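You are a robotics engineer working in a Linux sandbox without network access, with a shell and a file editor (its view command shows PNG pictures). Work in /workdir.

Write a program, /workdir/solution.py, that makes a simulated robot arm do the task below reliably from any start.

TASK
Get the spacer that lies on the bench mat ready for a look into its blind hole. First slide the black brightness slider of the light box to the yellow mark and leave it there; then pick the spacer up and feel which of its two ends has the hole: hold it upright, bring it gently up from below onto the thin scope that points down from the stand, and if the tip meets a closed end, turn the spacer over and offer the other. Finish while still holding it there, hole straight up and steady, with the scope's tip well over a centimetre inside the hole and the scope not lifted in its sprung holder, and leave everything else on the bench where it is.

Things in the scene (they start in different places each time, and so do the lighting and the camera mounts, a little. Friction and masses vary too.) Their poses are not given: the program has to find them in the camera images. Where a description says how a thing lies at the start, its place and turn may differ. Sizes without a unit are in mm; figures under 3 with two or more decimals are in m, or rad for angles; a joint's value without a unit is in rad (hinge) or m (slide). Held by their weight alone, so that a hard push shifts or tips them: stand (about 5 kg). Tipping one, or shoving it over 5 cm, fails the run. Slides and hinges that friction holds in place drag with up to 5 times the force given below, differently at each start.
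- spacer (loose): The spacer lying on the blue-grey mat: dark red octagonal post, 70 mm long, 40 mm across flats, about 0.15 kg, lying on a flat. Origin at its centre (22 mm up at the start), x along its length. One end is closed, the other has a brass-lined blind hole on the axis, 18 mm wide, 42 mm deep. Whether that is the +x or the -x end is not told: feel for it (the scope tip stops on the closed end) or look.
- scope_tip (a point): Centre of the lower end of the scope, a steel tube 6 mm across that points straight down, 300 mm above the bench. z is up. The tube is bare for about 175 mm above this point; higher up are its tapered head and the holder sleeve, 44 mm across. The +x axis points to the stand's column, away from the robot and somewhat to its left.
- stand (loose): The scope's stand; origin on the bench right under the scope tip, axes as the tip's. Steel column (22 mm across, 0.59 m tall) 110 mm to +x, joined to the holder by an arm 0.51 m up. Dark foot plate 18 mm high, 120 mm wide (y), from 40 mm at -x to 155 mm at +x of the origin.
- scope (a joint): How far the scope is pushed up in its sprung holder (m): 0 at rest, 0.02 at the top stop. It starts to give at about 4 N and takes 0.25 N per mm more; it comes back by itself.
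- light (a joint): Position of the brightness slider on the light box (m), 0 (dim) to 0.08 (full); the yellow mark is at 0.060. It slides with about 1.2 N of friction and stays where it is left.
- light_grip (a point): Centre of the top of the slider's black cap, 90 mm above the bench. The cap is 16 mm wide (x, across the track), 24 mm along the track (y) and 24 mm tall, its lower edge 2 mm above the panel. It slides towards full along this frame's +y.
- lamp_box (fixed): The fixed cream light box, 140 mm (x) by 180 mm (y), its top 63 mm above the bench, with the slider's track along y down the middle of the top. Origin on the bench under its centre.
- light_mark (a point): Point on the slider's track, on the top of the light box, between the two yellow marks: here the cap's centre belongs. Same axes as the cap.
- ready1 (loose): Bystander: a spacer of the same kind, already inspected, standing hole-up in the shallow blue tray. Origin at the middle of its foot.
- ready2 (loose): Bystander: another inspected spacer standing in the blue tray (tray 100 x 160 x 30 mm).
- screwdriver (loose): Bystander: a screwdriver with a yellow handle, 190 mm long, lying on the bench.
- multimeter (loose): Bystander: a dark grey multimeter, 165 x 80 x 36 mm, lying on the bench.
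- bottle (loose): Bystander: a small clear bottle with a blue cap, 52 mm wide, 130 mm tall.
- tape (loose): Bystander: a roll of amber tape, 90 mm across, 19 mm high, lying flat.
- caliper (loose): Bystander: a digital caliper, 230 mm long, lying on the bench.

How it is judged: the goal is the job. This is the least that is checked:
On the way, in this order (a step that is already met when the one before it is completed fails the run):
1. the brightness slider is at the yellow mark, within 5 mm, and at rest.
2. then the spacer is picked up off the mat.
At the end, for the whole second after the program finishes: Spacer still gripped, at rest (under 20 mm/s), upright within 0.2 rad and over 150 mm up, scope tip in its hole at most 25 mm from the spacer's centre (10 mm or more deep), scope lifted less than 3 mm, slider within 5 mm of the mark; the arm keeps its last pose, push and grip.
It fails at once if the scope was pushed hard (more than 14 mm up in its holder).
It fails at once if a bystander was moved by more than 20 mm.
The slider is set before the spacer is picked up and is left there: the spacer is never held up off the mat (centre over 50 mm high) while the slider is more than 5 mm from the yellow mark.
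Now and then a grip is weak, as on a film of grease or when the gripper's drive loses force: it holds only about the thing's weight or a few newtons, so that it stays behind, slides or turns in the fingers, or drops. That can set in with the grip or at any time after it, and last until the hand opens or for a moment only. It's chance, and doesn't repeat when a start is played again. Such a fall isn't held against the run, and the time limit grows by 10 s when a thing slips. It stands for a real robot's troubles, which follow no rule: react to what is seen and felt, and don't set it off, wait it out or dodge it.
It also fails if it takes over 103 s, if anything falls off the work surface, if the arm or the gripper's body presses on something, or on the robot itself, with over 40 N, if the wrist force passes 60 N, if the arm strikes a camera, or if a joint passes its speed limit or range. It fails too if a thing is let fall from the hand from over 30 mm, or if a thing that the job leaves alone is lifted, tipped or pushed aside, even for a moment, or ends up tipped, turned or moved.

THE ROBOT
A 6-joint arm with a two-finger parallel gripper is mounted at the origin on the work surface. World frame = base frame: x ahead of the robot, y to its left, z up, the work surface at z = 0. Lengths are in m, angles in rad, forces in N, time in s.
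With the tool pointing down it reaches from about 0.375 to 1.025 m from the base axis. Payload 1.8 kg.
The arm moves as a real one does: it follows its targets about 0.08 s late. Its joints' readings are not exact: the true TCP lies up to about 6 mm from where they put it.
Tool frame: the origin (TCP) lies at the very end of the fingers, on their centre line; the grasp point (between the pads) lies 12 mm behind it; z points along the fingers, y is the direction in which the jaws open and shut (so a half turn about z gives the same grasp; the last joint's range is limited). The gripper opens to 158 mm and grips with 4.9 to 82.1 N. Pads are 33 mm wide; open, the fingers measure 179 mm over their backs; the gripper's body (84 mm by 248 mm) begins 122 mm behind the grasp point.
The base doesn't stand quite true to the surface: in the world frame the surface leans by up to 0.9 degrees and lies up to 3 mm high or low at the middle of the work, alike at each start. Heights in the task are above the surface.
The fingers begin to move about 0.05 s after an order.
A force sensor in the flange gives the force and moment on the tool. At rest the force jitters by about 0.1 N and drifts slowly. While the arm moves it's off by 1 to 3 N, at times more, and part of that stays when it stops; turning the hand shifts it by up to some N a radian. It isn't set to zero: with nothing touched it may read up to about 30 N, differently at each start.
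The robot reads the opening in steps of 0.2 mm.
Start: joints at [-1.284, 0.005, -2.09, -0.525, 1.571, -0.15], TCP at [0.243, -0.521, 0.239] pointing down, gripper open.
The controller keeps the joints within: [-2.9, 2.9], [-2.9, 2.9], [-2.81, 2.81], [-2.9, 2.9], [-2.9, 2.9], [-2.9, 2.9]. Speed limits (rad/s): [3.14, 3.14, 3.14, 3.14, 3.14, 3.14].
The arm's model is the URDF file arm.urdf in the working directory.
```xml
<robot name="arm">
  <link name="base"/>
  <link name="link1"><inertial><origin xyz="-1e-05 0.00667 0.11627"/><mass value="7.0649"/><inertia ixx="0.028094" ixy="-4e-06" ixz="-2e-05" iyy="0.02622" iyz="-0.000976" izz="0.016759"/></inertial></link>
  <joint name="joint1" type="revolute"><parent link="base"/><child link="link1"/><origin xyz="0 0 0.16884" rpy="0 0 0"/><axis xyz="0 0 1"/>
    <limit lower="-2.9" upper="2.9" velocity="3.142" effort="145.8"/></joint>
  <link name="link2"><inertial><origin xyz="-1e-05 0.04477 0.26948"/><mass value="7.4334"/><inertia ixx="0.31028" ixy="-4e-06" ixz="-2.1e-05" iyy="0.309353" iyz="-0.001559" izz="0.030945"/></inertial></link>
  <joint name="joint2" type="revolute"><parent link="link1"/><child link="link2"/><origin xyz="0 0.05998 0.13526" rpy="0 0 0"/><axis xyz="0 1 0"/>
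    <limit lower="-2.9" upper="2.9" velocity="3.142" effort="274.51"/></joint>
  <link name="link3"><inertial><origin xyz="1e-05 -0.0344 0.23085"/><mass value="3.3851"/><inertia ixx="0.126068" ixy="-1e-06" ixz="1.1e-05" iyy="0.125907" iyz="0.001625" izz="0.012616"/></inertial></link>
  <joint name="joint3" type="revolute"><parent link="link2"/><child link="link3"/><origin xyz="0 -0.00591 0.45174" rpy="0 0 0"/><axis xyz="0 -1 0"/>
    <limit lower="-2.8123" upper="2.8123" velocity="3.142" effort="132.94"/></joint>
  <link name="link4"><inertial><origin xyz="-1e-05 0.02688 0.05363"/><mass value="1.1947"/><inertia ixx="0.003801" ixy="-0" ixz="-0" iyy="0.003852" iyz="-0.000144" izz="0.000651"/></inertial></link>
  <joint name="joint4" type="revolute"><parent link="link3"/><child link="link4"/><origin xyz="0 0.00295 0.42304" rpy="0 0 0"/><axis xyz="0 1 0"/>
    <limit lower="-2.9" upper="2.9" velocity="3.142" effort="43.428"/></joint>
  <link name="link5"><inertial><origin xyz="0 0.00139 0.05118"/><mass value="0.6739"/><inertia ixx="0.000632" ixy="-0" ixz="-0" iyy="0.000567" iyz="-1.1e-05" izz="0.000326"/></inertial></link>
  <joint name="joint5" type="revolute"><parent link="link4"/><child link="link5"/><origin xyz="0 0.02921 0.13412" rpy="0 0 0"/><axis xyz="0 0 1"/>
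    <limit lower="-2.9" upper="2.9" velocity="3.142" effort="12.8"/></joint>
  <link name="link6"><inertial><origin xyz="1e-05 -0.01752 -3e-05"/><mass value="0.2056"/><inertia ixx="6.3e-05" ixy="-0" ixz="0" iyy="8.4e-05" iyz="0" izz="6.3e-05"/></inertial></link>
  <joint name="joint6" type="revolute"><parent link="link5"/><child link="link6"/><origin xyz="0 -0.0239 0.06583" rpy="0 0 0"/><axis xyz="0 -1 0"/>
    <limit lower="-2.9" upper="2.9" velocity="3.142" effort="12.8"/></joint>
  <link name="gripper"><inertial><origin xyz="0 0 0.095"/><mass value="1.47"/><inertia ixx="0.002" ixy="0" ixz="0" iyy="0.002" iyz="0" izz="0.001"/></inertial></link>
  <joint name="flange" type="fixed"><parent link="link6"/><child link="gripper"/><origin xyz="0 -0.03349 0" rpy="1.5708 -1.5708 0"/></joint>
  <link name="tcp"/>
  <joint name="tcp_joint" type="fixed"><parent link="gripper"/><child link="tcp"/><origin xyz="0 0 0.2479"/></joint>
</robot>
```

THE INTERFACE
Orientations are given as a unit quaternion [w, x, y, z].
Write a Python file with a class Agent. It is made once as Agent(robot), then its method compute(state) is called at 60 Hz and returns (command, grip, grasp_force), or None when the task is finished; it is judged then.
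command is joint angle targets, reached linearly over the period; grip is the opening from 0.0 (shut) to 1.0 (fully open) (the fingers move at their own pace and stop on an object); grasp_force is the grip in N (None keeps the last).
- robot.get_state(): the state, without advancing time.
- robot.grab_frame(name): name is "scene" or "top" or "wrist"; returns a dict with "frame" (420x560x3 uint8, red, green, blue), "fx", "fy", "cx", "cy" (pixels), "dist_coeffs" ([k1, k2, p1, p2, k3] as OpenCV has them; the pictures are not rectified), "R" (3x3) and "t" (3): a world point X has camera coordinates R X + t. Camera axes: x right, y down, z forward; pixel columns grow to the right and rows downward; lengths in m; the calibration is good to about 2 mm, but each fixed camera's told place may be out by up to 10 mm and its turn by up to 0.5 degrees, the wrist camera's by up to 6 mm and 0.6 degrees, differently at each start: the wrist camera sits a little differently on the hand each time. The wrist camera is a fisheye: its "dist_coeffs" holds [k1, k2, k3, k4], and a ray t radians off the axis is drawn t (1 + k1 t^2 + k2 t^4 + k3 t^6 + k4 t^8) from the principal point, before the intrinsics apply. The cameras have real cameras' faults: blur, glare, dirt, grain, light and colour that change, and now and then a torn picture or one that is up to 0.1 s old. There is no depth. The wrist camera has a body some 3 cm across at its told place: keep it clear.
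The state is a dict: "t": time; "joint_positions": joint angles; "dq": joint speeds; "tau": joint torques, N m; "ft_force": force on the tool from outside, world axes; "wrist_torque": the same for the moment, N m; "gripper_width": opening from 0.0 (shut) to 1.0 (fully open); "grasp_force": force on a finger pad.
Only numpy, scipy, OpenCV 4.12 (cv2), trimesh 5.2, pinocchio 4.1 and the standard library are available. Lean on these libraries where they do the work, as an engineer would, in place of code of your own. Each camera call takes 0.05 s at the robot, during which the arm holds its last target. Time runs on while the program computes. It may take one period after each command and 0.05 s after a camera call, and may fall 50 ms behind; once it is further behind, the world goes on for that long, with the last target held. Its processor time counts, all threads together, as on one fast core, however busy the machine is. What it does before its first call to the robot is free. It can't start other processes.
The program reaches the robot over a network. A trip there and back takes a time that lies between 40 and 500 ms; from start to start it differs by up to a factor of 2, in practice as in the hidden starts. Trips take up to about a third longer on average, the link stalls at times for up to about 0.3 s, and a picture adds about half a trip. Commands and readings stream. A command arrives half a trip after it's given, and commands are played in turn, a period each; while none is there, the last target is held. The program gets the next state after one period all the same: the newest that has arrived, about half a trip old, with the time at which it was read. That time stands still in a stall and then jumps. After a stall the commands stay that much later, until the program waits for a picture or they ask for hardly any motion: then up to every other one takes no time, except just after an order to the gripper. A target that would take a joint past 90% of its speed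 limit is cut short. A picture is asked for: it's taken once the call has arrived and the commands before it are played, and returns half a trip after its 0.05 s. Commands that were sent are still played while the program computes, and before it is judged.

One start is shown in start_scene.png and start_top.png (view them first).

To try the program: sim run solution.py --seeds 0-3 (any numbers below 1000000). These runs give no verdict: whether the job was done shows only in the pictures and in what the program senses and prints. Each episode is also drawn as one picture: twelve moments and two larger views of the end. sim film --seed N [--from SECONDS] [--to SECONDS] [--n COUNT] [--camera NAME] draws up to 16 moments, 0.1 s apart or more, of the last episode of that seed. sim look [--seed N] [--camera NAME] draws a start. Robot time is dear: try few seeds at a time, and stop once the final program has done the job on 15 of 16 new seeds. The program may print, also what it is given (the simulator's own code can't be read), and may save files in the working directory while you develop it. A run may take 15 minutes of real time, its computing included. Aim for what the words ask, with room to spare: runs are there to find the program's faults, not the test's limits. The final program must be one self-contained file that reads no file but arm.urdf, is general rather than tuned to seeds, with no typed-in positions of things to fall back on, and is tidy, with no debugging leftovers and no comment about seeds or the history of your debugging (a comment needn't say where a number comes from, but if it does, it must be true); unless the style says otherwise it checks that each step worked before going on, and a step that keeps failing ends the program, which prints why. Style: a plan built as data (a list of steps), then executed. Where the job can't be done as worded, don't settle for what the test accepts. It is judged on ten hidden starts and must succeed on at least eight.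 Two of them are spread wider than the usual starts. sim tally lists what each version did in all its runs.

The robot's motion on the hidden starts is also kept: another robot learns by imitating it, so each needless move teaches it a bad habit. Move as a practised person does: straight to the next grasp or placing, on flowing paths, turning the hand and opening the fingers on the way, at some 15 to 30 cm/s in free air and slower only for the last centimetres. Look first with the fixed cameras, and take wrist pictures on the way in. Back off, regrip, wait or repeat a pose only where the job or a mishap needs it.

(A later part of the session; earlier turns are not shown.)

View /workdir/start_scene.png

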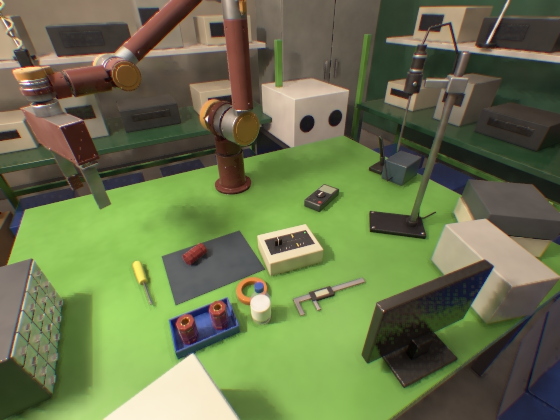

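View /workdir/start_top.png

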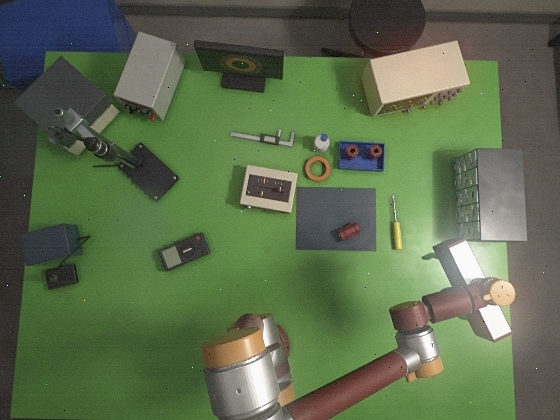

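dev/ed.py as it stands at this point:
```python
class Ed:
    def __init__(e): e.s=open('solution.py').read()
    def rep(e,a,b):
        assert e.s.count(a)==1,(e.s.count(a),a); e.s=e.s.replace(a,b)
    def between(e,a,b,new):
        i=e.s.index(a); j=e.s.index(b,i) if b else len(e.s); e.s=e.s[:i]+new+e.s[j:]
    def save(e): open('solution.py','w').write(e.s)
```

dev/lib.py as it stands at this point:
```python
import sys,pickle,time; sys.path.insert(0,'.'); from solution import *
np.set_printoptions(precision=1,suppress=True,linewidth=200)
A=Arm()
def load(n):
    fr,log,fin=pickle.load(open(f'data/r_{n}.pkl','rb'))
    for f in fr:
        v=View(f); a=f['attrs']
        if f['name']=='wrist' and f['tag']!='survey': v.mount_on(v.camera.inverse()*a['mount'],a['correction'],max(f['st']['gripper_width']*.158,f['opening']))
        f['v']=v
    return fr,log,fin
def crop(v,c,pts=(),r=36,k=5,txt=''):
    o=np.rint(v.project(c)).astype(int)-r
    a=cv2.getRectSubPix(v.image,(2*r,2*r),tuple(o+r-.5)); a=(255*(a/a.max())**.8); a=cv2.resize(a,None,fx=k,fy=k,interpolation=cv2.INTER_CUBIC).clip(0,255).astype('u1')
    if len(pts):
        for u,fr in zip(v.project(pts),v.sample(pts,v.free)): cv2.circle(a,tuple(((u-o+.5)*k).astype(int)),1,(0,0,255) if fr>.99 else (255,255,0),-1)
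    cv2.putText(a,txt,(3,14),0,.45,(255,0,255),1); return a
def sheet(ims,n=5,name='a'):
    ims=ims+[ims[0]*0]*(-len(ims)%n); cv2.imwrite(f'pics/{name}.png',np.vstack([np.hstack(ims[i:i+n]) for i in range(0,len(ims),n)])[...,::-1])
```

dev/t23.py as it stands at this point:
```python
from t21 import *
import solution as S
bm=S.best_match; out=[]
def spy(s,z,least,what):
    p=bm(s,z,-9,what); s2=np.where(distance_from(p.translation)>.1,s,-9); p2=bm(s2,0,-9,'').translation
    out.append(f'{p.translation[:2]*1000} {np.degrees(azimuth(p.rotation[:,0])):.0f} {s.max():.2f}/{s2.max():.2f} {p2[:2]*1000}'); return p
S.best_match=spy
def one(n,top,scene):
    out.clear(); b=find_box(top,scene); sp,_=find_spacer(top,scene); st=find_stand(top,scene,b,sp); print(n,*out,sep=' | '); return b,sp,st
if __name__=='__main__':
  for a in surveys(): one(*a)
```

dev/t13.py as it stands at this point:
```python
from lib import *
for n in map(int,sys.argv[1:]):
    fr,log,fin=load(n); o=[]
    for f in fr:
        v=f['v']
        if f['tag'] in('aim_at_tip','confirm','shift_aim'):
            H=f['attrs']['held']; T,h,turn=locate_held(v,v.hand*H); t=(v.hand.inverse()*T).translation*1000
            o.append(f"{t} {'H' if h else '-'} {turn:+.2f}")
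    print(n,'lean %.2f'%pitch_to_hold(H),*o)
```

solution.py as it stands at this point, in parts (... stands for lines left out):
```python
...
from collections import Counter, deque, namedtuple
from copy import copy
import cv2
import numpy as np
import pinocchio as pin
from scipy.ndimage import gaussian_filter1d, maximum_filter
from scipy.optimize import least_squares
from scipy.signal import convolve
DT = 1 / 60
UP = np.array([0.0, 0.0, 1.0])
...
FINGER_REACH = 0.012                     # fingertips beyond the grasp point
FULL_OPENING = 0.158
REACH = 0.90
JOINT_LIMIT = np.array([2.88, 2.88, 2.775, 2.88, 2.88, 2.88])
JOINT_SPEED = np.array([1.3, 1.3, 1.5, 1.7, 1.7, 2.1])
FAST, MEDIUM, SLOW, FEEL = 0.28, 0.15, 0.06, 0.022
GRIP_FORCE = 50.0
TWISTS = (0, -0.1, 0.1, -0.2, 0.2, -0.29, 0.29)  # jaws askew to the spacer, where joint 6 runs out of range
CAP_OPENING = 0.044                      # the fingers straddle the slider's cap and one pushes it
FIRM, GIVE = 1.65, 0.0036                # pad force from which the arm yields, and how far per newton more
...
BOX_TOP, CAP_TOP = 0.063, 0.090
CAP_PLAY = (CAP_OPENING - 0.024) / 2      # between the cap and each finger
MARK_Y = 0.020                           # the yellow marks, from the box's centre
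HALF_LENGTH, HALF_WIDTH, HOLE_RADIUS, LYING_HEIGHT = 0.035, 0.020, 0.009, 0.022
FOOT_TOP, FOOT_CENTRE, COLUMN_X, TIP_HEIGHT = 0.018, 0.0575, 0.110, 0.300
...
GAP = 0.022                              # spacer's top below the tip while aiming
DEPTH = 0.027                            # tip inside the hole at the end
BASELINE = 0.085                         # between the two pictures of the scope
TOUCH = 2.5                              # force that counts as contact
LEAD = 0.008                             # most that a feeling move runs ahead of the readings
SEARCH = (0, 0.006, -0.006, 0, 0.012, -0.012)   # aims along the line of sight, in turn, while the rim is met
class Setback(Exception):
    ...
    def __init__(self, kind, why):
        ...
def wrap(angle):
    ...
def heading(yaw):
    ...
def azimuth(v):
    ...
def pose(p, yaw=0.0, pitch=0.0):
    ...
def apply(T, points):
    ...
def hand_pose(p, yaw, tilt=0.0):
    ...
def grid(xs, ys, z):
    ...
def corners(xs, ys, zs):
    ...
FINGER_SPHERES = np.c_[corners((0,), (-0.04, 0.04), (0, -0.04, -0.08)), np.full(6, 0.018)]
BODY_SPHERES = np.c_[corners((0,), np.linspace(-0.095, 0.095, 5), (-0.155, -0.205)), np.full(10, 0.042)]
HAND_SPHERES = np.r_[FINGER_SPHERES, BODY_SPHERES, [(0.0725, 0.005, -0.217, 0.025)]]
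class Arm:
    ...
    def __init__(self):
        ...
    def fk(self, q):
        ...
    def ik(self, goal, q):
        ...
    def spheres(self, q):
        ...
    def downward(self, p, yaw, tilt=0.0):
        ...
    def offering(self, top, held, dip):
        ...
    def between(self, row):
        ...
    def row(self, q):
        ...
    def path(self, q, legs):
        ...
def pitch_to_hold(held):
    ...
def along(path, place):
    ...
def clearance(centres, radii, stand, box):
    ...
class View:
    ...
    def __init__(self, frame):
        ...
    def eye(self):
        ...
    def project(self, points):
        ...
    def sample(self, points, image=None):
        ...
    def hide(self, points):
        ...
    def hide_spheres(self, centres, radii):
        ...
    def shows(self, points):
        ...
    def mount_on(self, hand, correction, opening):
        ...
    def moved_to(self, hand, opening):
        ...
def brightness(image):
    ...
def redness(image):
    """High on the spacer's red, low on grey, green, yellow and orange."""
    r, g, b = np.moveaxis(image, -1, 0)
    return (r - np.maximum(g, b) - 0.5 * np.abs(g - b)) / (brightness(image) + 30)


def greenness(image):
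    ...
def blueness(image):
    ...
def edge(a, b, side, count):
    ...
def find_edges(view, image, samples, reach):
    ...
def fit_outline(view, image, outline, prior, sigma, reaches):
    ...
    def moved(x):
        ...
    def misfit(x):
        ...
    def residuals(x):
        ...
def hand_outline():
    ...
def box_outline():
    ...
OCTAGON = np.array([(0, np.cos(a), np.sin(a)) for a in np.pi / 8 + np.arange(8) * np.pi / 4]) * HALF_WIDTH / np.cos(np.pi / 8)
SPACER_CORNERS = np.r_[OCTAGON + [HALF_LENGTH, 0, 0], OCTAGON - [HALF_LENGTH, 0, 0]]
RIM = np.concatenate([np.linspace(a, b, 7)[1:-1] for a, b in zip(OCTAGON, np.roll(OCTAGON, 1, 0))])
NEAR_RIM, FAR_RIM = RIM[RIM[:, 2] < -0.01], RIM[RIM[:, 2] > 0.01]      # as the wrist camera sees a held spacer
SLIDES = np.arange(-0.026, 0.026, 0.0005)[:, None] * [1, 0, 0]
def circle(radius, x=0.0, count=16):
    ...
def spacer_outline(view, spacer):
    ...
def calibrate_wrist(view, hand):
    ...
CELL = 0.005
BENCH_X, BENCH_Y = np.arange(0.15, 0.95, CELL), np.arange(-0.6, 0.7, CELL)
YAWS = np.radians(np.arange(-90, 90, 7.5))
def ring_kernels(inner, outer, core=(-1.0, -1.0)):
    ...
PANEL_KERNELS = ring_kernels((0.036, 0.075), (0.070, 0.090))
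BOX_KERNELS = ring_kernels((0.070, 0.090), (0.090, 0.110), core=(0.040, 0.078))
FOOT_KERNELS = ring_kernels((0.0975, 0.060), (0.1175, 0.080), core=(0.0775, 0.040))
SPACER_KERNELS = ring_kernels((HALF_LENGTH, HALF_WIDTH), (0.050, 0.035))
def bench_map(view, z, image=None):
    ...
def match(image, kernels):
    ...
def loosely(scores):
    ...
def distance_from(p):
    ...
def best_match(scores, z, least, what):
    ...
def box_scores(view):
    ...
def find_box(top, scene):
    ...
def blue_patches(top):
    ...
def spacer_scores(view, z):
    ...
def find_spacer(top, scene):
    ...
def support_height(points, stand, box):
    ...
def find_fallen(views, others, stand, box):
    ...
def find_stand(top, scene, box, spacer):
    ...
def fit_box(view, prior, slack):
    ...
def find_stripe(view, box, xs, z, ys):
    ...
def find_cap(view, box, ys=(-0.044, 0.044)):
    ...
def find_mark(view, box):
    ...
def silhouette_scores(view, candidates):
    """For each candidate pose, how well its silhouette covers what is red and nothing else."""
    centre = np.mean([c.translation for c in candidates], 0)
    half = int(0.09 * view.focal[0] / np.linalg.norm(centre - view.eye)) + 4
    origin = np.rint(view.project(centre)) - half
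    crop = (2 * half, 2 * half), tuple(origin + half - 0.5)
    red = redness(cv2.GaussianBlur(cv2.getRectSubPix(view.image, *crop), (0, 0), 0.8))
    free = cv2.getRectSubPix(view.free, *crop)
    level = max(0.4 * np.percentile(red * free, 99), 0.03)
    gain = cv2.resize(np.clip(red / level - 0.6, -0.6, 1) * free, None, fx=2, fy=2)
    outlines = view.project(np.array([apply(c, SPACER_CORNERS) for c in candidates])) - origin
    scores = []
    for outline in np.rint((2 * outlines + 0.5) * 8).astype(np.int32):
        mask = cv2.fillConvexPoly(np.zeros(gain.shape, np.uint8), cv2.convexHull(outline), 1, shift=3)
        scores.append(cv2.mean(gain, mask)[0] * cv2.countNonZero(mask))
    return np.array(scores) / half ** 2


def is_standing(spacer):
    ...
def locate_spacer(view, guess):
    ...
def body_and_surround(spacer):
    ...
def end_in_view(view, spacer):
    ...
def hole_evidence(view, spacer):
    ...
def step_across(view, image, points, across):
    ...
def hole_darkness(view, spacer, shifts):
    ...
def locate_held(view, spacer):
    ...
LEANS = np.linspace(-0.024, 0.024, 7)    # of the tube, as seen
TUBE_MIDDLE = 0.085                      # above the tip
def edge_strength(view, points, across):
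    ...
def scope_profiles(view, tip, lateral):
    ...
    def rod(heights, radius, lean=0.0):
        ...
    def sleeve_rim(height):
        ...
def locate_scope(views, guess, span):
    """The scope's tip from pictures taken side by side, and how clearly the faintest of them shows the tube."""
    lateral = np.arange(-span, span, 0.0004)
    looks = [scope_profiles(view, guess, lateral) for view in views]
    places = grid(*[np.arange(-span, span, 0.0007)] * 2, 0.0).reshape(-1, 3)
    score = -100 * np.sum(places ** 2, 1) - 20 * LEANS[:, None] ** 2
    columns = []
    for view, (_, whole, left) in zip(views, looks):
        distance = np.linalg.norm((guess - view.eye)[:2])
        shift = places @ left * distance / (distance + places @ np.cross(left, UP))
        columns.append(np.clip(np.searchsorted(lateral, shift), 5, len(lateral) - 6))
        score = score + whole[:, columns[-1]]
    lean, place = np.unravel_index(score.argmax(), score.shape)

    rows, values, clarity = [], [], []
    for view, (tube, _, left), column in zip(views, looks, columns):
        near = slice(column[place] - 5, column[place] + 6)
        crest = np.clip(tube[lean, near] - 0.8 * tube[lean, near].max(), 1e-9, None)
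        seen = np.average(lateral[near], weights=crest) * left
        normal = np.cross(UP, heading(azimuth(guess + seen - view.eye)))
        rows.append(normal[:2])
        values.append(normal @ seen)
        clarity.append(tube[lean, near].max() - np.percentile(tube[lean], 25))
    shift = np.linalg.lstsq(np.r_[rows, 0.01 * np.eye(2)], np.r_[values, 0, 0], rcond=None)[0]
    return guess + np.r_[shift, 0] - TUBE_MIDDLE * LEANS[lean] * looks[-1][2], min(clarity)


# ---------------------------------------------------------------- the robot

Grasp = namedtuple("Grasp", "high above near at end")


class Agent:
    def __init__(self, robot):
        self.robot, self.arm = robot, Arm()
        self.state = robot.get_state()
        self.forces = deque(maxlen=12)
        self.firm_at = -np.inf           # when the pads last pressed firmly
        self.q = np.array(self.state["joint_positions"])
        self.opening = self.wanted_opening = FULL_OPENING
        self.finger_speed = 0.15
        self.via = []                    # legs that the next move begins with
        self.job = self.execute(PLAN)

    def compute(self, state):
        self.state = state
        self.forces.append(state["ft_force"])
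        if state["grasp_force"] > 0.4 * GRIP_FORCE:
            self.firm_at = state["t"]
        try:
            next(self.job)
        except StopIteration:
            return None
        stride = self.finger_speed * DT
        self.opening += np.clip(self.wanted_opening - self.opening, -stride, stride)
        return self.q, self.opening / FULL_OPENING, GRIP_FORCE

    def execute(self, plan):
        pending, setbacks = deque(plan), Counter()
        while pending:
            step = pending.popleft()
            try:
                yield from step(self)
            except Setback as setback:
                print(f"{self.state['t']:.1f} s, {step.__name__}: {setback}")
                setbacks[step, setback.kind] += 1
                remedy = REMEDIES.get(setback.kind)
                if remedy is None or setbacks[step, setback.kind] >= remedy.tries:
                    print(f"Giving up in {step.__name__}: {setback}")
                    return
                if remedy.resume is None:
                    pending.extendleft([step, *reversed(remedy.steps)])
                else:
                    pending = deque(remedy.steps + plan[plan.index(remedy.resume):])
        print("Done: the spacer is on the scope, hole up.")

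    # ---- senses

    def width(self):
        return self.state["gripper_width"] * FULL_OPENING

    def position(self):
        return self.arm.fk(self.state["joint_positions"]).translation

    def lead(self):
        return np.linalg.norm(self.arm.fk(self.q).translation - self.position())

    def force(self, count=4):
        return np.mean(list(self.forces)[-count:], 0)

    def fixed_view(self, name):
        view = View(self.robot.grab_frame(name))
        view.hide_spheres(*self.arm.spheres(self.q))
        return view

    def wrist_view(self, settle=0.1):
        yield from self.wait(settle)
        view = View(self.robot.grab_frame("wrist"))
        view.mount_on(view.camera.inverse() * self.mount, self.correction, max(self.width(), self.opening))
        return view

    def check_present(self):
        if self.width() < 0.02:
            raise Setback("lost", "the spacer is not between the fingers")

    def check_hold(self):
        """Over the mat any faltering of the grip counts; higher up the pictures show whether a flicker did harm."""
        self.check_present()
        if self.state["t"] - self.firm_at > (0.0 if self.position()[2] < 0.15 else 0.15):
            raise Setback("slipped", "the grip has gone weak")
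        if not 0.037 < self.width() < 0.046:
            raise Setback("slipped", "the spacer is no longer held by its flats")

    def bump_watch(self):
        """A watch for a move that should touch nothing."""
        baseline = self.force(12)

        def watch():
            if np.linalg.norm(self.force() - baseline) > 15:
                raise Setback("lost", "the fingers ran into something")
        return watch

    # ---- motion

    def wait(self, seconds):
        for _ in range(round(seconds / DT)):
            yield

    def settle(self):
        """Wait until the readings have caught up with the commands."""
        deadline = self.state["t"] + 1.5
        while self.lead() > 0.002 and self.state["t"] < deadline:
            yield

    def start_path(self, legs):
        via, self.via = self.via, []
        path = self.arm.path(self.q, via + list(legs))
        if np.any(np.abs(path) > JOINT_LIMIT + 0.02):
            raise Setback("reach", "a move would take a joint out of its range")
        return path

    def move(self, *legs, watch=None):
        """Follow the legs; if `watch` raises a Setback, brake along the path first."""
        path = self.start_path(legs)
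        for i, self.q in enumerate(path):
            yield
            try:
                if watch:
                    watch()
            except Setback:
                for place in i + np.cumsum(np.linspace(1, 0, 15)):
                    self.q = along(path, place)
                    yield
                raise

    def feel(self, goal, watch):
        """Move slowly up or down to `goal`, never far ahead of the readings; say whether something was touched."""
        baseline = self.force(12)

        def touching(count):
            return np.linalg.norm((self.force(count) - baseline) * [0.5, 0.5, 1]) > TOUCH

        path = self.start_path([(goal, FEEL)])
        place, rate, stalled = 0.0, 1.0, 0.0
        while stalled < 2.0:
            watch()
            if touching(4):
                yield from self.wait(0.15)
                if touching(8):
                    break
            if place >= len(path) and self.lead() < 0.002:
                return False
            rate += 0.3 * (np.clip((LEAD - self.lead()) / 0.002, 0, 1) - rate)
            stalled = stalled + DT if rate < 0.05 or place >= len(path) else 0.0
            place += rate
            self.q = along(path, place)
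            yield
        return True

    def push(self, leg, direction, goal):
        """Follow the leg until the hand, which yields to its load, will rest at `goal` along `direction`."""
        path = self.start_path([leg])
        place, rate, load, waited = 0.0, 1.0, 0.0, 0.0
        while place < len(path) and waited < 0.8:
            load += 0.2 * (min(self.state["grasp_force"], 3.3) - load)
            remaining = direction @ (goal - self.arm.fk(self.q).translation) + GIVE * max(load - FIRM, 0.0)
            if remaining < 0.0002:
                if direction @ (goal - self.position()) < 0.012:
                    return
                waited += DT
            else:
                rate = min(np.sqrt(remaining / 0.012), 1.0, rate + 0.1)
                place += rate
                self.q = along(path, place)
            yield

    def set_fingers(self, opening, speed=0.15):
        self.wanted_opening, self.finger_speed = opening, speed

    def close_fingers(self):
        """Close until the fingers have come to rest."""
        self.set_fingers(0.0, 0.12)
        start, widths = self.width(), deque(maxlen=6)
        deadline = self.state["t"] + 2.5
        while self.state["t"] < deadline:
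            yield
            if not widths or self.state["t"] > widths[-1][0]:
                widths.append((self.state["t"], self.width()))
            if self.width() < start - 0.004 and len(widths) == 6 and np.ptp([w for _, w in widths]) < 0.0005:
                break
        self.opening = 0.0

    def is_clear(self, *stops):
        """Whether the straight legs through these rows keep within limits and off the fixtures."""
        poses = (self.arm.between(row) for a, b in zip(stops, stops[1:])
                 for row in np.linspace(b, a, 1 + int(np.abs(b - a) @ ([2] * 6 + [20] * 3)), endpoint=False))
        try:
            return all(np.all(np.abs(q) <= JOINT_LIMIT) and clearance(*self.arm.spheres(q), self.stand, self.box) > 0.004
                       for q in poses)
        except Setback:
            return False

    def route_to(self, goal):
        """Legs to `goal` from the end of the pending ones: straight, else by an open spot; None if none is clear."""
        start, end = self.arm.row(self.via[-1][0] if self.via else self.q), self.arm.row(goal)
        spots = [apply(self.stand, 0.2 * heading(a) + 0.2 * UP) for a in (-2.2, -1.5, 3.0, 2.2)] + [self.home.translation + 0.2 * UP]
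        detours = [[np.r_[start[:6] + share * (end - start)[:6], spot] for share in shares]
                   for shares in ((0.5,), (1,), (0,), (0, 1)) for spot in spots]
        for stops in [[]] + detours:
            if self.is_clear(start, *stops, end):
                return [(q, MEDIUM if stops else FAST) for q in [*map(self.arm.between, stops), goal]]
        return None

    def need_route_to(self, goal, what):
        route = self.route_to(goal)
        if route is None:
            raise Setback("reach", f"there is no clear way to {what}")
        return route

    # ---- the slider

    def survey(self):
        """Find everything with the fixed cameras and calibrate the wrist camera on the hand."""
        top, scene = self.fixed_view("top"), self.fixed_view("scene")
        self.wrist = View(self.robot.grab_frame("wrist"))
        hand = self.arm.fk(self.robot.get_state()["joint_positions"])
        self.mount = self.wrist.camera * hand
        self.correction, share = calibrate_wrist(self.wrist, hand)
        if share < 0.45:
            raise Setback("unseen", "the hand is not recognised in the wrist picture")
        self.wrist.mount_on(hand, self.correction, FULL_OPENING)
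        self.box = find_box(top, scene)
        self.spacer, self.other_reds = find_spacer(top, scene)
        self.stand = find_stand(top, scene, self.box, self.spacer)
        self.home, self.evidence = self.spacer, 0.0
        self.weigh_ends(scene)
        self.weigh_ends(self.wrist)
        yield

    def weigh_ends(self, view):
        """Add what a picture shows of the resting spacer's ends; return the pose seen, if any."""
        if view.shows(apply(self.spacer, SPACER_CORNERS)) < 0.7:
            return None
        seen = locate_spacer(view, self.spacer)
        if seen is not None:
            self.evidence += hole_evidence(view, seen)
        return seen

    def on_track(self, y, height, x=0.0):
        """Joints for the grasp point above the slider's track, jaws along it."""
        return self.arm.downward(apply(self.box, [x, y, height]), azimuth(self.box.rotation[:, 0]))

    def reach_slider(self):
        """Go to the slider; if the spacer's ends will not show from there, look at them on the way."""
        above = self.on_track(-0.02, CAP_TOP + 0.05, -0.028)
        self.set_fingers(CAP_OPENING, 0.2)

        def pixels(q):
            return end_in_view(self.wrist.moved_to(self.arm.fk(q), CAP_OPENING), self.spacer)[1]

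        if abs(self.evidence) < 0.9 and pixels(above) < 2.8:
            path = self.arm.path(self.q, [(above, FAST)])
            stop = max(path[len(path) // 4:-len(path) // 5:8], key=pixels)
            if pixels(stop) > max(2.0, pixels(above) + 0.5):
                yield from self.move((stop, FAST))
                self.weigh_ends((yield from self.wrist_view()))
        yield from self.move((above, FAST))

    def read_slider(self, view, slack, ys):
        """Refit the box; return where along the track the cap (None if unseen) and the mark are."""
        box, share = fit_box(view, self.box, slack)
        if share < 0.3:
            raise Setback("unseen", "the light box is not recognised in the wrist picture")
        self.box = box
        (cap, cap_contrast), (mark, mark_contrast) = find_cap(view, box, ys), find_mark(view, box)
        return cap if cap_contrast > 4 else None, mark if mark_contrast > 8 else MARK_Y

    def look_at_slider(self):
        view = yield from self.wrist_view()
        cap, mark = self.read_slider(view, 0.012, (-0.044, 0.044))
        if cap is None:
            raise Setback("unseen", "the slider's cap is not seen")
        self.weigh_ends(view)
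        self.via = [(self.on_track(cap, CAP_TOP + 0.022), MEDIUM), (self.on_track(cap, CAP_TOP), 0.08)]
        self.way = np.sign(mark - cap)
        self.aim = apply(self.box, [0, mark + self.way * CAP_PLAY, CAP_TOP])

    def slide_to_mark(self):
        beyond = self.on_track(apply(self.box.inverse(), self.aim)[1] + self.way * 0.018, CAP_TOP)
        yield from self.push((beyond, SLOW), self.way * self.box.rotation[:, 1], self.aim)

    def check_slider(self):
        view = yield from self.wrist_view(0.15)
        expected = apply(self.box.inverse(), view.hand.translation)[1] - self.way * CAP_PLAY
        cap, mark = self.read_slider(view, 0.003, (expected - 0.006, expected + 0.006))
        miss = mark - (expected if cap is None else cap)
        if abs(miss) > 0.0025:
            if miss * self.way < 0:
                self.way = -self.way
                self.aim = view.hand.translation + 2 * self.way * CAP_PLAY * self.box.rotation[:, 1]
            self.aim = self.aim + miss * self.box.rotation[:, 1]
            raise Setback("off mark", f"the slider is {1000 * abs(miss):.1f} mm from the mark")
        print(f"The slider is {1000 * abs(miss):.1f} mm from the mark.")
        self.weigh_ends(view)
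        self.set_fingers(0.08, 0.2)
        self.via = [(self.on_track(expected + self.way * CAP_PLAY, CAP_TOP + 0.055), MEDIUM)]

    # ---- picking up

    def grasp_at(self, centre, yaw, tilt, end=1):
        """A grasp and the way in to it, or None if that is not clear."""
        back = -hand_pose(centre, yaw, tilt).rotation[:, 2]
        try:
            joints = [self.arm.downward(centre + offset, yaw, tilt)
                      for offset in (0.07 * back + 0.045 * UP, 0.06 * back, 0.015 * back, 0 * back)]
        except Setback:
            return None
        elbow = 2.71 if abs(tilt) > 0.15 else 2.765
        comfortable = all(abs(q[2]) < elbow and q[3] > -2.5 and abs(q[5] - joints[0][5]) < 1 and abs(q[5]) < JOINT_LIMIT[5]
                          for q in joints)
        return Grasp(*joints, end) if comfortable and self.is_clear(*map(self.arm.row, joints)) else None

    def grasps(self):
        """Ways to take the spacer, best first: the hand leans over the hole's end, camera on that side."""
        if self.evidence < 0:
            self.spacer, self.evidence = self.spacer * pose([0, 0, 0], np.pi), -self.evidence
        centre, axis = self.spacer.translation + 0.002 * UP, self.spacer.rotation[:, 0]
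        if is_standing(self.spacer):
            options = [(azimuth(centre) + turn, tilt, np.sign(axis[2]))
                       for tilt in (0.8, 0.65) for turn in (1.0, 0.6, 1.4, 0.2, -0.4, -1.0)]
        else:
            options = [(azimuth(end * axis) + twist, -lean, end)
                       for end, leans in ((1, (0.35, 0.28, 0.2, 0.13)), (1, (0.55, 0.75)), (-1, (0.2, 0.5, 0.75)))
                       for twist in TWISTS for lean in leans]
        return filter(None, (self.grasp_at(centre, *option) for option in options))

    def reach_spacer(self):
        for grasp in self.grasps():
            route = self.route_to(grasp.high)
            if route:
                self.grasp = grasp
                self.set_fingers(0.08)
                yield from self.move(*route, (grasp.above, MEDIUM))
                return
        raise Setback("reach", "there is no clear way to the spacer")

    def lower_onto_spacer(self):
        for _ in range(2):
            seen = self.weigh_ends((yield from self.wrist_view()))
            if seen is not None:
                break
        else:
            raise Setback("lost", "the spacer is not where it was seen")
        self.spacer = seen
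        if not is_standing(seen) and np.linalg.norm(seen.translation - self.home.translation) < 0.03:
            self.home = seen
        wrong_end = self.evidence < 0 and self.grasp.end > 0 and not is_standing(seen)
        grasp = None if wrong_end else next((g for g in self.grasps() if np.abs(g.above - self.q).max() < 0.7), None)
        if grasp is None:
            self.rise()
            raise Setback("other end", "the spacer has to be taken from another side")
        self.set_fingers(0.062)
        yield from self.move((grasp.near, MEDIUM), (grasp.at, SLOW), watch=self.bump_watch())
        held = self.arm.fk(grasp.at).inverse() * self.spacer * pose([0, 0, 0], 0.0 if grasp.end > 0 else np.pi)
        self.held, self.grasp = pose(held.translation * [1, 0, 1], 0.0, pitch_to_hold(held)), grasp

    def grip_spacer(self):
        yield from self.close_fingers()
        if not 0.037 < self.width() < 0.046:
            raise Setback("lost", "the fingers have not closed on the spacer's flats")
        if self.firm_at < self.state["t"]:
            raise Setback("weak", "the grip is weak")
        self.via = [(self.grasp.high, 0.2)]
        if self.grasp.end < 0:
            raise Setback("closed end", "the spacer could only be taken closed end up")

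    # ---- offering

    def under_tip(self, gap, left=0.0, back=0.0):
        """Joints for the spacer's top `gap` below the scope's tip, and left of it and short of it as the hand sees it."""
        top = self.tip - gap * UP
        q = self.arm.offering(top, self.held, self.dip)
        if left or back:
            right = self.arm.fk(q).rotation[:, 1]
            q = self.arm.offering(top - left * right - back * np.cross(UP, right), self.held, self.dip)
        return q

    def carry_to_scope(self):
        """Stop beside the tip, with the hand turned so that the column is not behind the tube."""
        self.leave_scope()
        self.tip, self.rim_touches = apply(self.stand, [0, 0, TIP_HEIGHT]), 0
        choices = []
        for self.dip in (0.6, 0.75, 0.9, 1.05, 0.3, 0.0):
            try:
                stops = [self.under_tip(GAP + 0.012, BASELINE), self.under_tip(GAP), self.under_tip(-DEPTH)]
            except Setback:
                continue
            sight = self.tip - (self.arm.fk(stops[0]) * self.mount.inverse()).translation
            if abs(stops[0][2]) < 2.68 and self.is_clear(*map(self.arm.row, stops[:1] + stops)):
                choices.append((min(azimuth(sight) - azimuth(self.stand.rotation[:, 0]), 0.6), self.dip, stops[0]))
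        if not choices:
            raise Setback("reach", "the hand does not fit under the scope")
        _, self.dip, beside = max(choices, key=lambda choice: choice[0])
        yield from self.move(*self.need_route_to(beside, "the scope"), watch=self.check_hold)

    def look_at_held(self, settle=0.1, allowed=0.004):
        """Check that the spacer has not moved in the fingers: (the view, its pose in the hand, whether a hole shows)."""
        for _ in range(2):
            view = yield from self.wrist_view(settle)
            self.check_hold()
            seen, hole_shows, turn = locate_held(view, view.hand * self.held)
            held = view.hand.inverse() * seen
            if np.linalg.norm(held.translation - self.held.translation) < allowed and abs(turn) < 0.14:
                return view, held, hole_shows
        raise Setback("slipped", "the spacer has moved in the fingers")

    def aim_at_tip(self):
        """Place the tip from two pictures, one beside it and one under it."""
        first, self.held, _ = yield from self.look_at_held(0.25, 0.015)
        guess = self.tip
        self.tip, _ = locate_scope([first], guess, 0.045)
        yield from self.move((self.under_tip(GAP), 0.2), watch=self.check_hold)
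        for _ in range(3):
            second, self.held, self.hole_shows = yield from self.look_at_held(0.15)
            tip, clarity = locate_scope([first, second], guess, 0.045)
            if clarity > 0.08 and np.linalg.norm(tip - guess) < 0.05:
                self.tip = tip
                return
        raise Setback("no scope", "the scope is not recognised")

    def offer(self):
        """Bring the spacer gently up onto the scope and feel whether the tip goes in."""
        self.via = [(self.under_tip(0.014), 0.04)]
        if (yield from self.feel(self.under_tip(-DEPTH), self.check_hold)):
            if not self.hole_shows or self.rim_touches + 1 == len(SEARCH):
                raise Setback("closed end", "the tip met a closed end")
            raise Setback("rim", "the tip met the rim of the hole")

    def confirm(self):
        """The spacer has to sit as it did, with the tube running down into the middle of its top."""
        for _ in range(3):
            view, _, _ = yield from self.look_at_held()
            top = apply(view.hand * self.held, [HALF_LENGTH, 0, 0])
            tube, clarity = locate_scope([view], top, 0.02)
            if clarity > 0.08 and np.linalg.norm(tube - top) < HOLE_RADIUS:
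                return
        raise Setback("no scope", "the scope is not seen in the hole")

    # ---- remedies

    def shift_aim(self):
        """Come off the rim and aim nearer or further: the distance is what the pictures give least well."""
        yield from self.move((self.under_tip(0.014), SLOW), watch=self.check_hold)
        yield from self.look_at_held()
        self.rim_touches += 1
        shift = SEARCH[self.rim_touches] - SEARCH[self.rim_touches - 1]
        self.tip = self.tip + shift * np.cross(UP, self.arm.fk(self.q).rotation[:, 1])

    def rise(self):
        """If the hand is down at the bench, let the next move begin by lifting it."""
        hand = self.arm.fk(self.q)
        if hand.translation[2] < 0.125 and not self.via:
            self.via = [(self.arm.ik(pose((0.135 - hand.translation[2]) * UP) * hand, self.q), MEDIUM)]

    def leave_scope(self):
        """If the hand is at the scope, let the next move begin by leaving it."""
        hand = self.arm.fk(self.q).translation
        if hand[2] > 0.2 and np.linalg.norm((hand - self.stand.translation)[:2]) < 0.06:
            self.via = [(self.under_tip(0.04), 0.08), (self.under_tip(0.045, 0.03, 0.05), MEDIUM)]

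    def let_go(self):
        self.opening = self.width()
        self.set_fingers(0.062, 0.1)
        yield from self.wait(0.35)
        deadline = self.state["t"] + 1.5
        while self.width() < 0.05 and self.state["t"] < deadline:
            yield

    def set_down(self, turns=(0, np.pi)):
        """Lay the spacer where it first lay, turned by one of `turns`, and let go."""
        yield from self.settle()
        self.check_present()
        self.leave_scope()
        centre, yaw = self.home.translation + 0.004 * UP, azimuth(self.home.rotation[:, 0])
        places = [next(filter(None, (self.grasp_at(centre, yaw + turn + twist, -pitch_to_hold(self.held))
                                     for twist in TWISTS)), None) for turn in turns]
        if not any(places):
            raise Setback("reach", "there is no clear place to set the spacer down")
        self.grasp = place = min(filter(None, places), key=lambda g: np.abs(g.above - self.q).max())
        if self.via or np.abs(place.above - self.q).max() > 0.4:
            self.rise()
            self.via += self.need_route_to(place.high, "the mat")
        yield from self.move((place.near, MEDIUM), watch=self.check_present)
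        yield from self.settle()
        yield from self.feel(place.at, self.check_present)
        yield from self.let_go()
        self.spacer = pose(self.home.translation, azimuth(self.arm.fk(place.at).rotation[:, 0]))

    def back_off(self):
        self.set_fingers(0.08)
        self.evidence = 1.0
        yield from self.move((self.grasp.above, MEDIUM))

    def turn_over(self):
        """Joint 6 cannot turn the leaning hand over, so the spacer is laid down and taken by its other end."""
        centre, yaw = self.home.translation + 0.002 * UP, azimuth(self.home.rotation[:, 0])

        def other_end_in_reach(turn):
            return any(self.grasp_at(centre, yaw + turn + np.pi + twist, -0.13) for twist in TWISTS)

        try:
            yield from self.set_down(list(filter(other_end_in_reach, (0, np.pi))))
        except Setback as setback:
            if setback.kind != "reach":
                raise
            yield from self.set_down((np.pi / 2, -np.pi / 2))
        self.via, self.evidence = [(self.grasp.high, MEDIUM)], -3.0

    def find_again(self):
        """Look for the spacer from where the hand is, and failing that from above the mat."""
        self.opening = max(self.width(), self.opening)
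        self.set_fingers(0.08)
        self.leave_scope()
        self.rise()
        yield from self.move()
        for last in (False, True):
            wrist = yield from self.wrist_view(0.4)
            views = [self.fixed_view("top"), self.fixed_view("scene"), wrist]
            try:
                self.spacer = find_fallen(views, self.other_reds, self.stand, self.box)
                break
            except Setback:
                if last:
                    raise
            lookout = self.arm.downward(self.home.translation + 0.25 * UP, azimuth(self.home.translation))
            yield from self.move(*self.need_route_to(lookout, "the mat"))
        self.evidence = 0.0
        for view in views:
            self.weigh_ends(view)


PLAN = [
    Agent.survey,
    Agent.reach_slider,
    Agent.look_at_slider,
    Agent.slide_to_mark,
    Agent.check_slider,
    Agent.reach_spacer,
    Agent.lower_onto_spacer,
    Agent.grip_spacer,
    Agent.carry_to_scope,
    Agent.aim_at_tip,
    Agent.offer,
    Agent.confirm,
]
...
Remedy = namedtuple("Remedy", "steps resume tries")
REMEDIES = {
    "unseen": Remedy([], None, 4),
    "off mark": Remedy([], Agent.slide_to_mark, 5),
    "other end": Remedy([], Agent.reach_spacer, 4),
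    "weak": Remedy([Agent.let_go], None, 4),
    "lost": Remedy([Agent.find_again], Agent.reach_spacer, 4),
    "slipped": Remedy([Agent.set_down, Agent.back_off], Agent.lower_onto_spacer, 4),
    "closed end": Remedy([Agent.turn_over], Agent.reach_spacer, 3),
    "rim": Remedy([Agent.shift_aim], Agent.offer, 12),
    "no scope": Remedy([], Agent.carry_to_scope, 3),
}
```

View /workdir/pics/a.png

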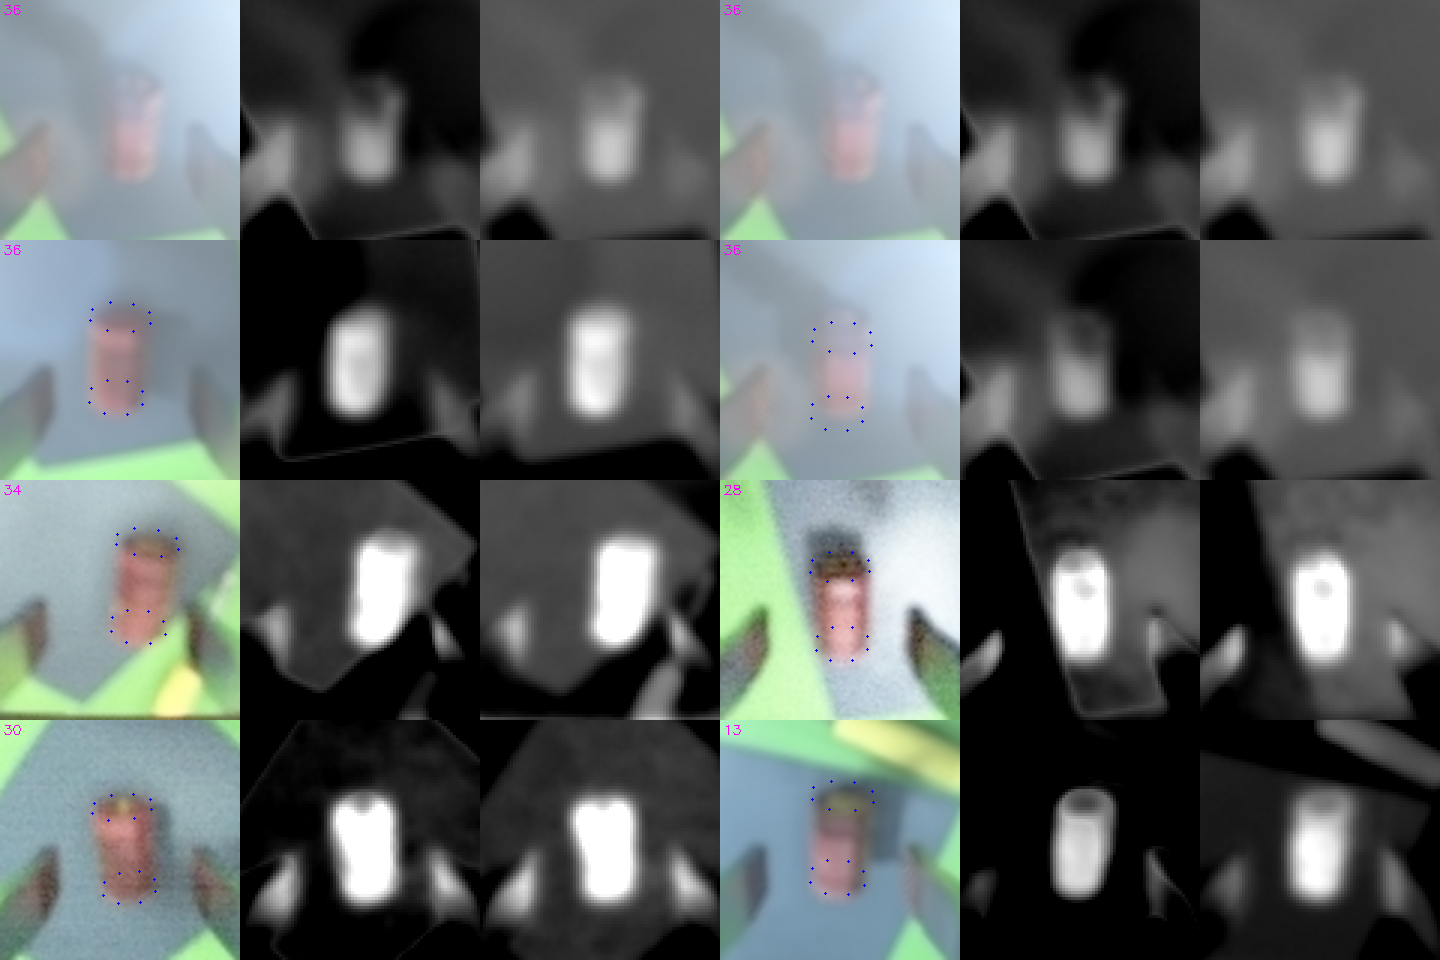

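```bash
cd /workdir && cp solution.py dev/old_solution.py && python - <<'E'
import sys; sys.path.insert(0,'dev')
from ed import Ed
e=Ed()
e.rep('''    """High on the spacer's red, low on grey, green, yellow and orange."""
    r, g, b = np.moveaxis(image, -1, 0)
    return (r - np.maximum(g, b) - 0.5 * np.abs(g - b)) / (brightness(image) + 30)''','''    """High on the spacer's red, low on grey, green, blue, yellow and orange."""
    r, g, b = np.moveaxis(image, -1, 0)
    return (r - g - 0.5 * np.maximum(g - b, 0)) / (brightness(image) + 30)''')
e.rep('''    level = max(0.4 * np.percentile(red * free, 99), 0.03)
''','''    red = red - np.clip(np.median(red), -0.06, 0)
    level = max(0.4 * np.percentile(red * free, 99), 0.03)
''')
e.save()
E
cat > dev/t26.py <<'E'
from lib import *
import old_solution as O, solution as S
for n in range(9,37):
    try: fr,log,fin=load(n)
    except Exception as e: continue
    o=[]
    for f in fr:
        if f['tag'] not in('lower_onto_spacer','reach_slider','look_at_slider','check_slider'): continue
        v=f['v']; g=f['attrs']['spacer']
        if v.shows(apply(g,SPACER_CORNERS))<.7: continue
        a,b=O.locate_spacer(v,g),S.locate_spacer(v,g)
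        if a is None or b is None: o.append(f"{f['tag'][:5]} {a is not None},{b is not None}"+(f" {S.hole_evidence(v,b):+.1f}" if b else '')); continue
        d=a.inverse()*b; ev=f"{O.hole_evidence(v,a):+.1f}>{S.hole_evidence(v,b):+.1f}"
        o.append(f"{f['tag'][:5]} {d.translation[:2]*1000} {azimuth(d.rotation[:,0]):+.2f} {ev}" if f['tag'][:3]=='low' else f"{f['tag'][:5]} {ev}")
    print(n,*o,sep=' | ')
E
python dev/t26.py; python dev/t23.py | cut -d'|' -f1,3 | tr '\n' ';'; python dev/t13.py $(seq 19 36)
```

```text
9 | look_ +0.9>+0.9 | check +1.1>+0.3
10 | look_ +2.9>+2.7 | check +0.0>+0.0
11 | look_ -2.0>-1.9
12 | look_ -1.9>-1.9 | lower [-2.1 -0.2] +0.02 -0.0>-1.0
13 | look_ +2.9>+2.7 | check +0.0>+0.0 | lower [-4.7 -0. ] -0.01 +3.5>+3.6
14 | look_ -1.5>-1.8 | lower [ 0.1 -0.3] +0.01 +3.7>+3.7
15 | look_ +2.9>+2.9 | lower [-1.6 -0.1] +0.01 -3.4>-3.4 | lower [ 0.5 -0. ] -0.00 +3.7>+3.7
16 | look_ -3.0>-3.0 | check -3.6>-3.6 | lower [1. 0.] +0.00 +3.4>+3.4
17 | look_ -2.1>-1.9 | lower [0. 0.] +0.00 +3.5>+3.5 | lower [-1.   0.1] -0.00 +3.7>+3.7
18 | reach +0.5>+0.5 | look_ +0.0>+0.0 | lower [-2.5 -0.7] +0.02 -3.4>-2.4 | lower [0.5 0.1] -0.01 +3.4>+3.4 | lower [ 0.5 -0. ] -0.01 -2.5>-2.4 | lower [ 0.4 -0.1] +0.00 -1.8>-1.7 | lower [0. 0.] +0.00 +3.4>+3.4
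19 | look_ -1.2>-1.1 | lower [1.3 0.5] -0.01 +3.6>+3.6
20 | look_ -2.4>-1.2 | check -1.7>-0.6 | lower [0. 0.] +0.00 +2.4>+2.4
21 | look_ +0.0>+0.0 | check +0.0>+0.0 | lower [-0.5  0. ] +0.00 +0.7>+1.0 | lower [0. 0.] -0.00 +0.3>+0.3
22 | reach +1.5>+1.6 | lower [ 1.  -0.2] +0.01 +3.7>+3.7 | lower [ 1.5 -0.3] +0.02 +3.5>+3.5
23 | look_ -2.9>-2.9 | check -3.7>-3.6 | lower [-0.6  0.1] +0.00 +3.0>+3.1
24 | look_ +0.5>+0.8 | check +3.0>+3.1 | lower [1.5 0.7] -0.03 +3.6>+3.6 | lower [0. 0.] +0.00 +3.7>+3.7 | lower [ 1.  -0.1] +0.00 +3.7>+3.6
25 | lower [4.6 1.8] -0.08 +3.4>+3.3
26 | look_ +2.8>+2.8 | check +3.6>+3.6 | lower [0.6 0.5] -0.03 +3.7>+3.7
27 | look_ +0.2>+0.2 | check -3.1>-3.1 | lower [ 0.5 -0.1] +0.01 +3.7>+3.6 | lower [0.5 0.1] -0.01 +3.4>+3.4
28 | reach -0.5>+0.0 | lower [ 1.6 -0.5] +0.03 -3.6>-3.6 | lower [0. 0.] +0.00 +3.6>+3.6 | lower [0. 0.] +0.00 +3.7>+3.7
29 | look_ +0.5>+0.5 | check +1.8>+1.8 | lower [0. 0.] +0.00 +3.6>+3.6
30 | look_ -0.3>-0.3 | check -0.3>-0.4 | lower [2. 0.] +0.00 +3.1>+3.0
31 | lower [ 1.5 -0.1] +0.01 +3.6>+3.5
32 | look_ +2.1>+2.2 | check +0.0>+0.0 | lower [-0.5 -0. ] -0.00 +3.7>+3.7
33 | look_ -1.8>-1.8 | look_ -1.7>-1.7 | look_ -1.7>-1.5 | look_ -1.7>-1.5
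34 | lower [0.5 0. ] +0.00 +3.2>+3.2
35 | lower [0. 0.] -0.00 +3.7>+3.7
36 | look_ -1.3>-2.4 | check -1.9>-2.2 | lower False,True -0.7 | lower False,True -0.6 | lower [-1.5 -0.3] -0.00 -3.2>-3.2 | lower [13.4 -0.4] +0.08 -0.0>-0.0
r0 | [ 380. -225.] 53 0.33/0.11 [ 165. -575.] ;r1 | [ 505. -205.] 82 0.31/0.12 [ 330. -600.] ;r2 | [ 440. -300.] 53 0.32/0.13 [ 155. -580.] ;r3 | [ 455. -310.] 75 0.32/0.11 [ 175. -585.] ;r4 | [ 410. -250.] -82 0.32/0.12 [ 160. -580.] ;r5 | [ 395. -220.] -45 0.33/0.13 [ 155. -555.] ;r6 | [ 470. -240.] 15 0.34/0.13 [ 150. -590.] ;r7 | [ 390. -195.] 75 0.33/0.11 [ 335. -600.] ;r8 | [ 505. -215.] -15 0.36/0.14 [ 315. -600.] ;r9 | [ 405. -315.] -53 0.24/0.06 [ 580. -210.] ;r10 | [ 420. -340.] -75 0.33/0.11 [ 175. -580.] ;r11 | [ 500. -205.] -68 0.33/0.12 [ 150. -575.] ;r12 | [ 500. -205.] -68 0.33/0.12 [ 150. -575.] ;r13 | [ 420. -340.] -75 0.33/0.11 [ 175. -580.] ;r14 | [ 470. -240.] 15 0.34/0.13 [ 150. -590.] ;r15 | [ 415. -205.] 68 0.33/0.12 [ 155. -560.] ;r16 | [ 465. -330.] 75 0.33/0.11 [ 165. -575.] ;r17 | [ 505. -285.] 60 0.33/0.12 [ 150. -560.] ;r18 | [ 500. -245.] 7 0.35/0.11 [ 170. -575.] ;r19 | [ 455. -155.] 22 0.32/0.12 [ 160. -575.] ;r20 | [ 470. -345.] -68 0.33/0.09 [ 150. -600.] ;r21 | [ 425. -150.] 7 0.35/0.13 [ 155. -580.] ;r22 | [ 430. -185.] 53 0.33/0.12 [ 160. -570.] ;r23 | [ 405. -265.] 68 0.32/0.14 [ 310. -600.] ;r24 | [ 420. -280.] 53 0.34/0.11 [ 165. -575.] ;r25 | [ 430. -200.] -15 0.34/0.13 [ 150. -580.] ;r26 | [ 450. -155.] 82 0.33/0.11 [ 310. -600.] ;r27 | [ 440. -205.] -90 0.33/0.09 [ 180. -600.] ;r28 | [ 360. -225.] 82 0.34/0.13 [ 155. -570.] ;r29 | [ 450. -165.] 15 0.31/0.12 [ 165. -590.] ;r30 | [ 430. -210.] -45 0.33/0.13 [ 155. -580.] ;r31 | [ 425. -265.] 45 0.33/0.12 [ 150. -585.] ;r32 | [ 400. -270.] 82 0.34/0.11 [ 175. -590.] ;r33 | [ 460. -270.] 75 0.33/0.11 [ 170. -590.] ;r34 | [ 470. -325.] 30 0.17/0.06 [ 620. -175.] ;r35 | [ 445. -245.] 15 0.32/0.09 [ 185. -585.] ;r36 | [ 460. -270.] 75 0.33/0.11 [ 170. -590.]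 ;19 lean 0.35 [-0.7 -0.3  2.4] H -0.01 [-0.6 -0.1  2.3] H -0.01 [-0.4  0.   2.3] H +0.04
20 lean 0.35 [-5.6 -0.7  4.2] H -0.04 [-5.5 -0.2  4.1] H -0.01 [-5.2 -0.8  4. ] H +0.01
21 lean 0.13 [-2.8  0.2  2.4] H -0.01 [-2.7  0.3  2.4] H +0.01 [-2.2 -0.1  2.3] H +0.04
22 lean 0.35 [ 4.9 -0.9  0.3] H -0.01 [ 5.4 -0.6  0.1] H +0.07 [ 5.3 -0.6  0.2] H +0.07
23 lean 0.35 [-3.5 -0.5  3.4] H -0.01 [-3.4 -0.6  3.4] H -0.01 [-3.2 -0.6  3.3] H -0.04
24 lean 0.35 [2.6 0.2 1.2] H -0.01 [2.5 0.1 1.2] H -0.04 [ 2.5 -0.4  1.2] H -0.01 [ 2.4 -0.4  1.2] H -0.04 [ 3.1 -1.1  1. ] H +0.01
25 lean 0.35 [ 5.8 -0.2  0. ] H +0.01 [ 5.8 -0.3  0. ] H +0.01 [ 6.4 -0.6 -0.2] H +0.11
26 lean 0.35 [2.4 0.3 1.2] H -0.01 [2.4 0.2 1.2] H -0.01 [2.7 0.3 1.1] H -0.01
27 lean 0.35 [ 2.6 -1.   1.2] H -0.04 [ 2.8 -0.8  1.1] H -0.04 [ 3.2 -1.7  0.9] H +0.01
28 lean 0.35 [-3.1  0.4  3.3] H +0.07 [-2.4  0.1  3. ] H +0.11 [-2.5  0.2  3. ] H +0.11 [-0.   0.6  2.1] H +0.01 [0.  0.7 2.1] H -0.09 [-0.1 -0.1  2.2] H -0.11
29 lean 0.35 [ 0.5 -0.3  1.9] H -0.06 [ 0.2 -0.2  2. ] H -0.06 [ 0.9 -0.6  1.8] H -0.01
30 lean 0.28 [ 0.6 -2.4  1.9] H -0.06 [ 1.1 -3.4  1.8] H -0.01 [ 0.5 -3.1  1.9] H -0.04
31 lean 0.35 [ 1.3 -0.2  1.7] H -0.04 [ 1.2 -0.3  1.7] H -0.01 [ 1.7 -0.8  1.5] H -0.06
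32 lean 0.35 [ 2.2 -0.3  1.3] H -0.01 [ 2.1 -0.4  1.4] H +0.01 [ 2.3 -0.4  1.3] H +0.04
33 lean 0.35
34 lean 0.35 [-3.1 -0.2  3.3] H -0.04 [-3.2 -0.2  3.3] H -0.04 [-2.9 -0.1  3.2] H -0.01
35 lean 0.35 [-1.6  0.2  2.7] H +0.04 [-1.1  0.4  2.5] H +0.07 [-1.   0.7  2.5] H +0.07
36 lean 0.35 [14.5 -1.8 -3.2] H -0.01 [14.4 -2.1 -3.1] H -0.04 [14.7 -2.1 -3.2] H -0.04
```

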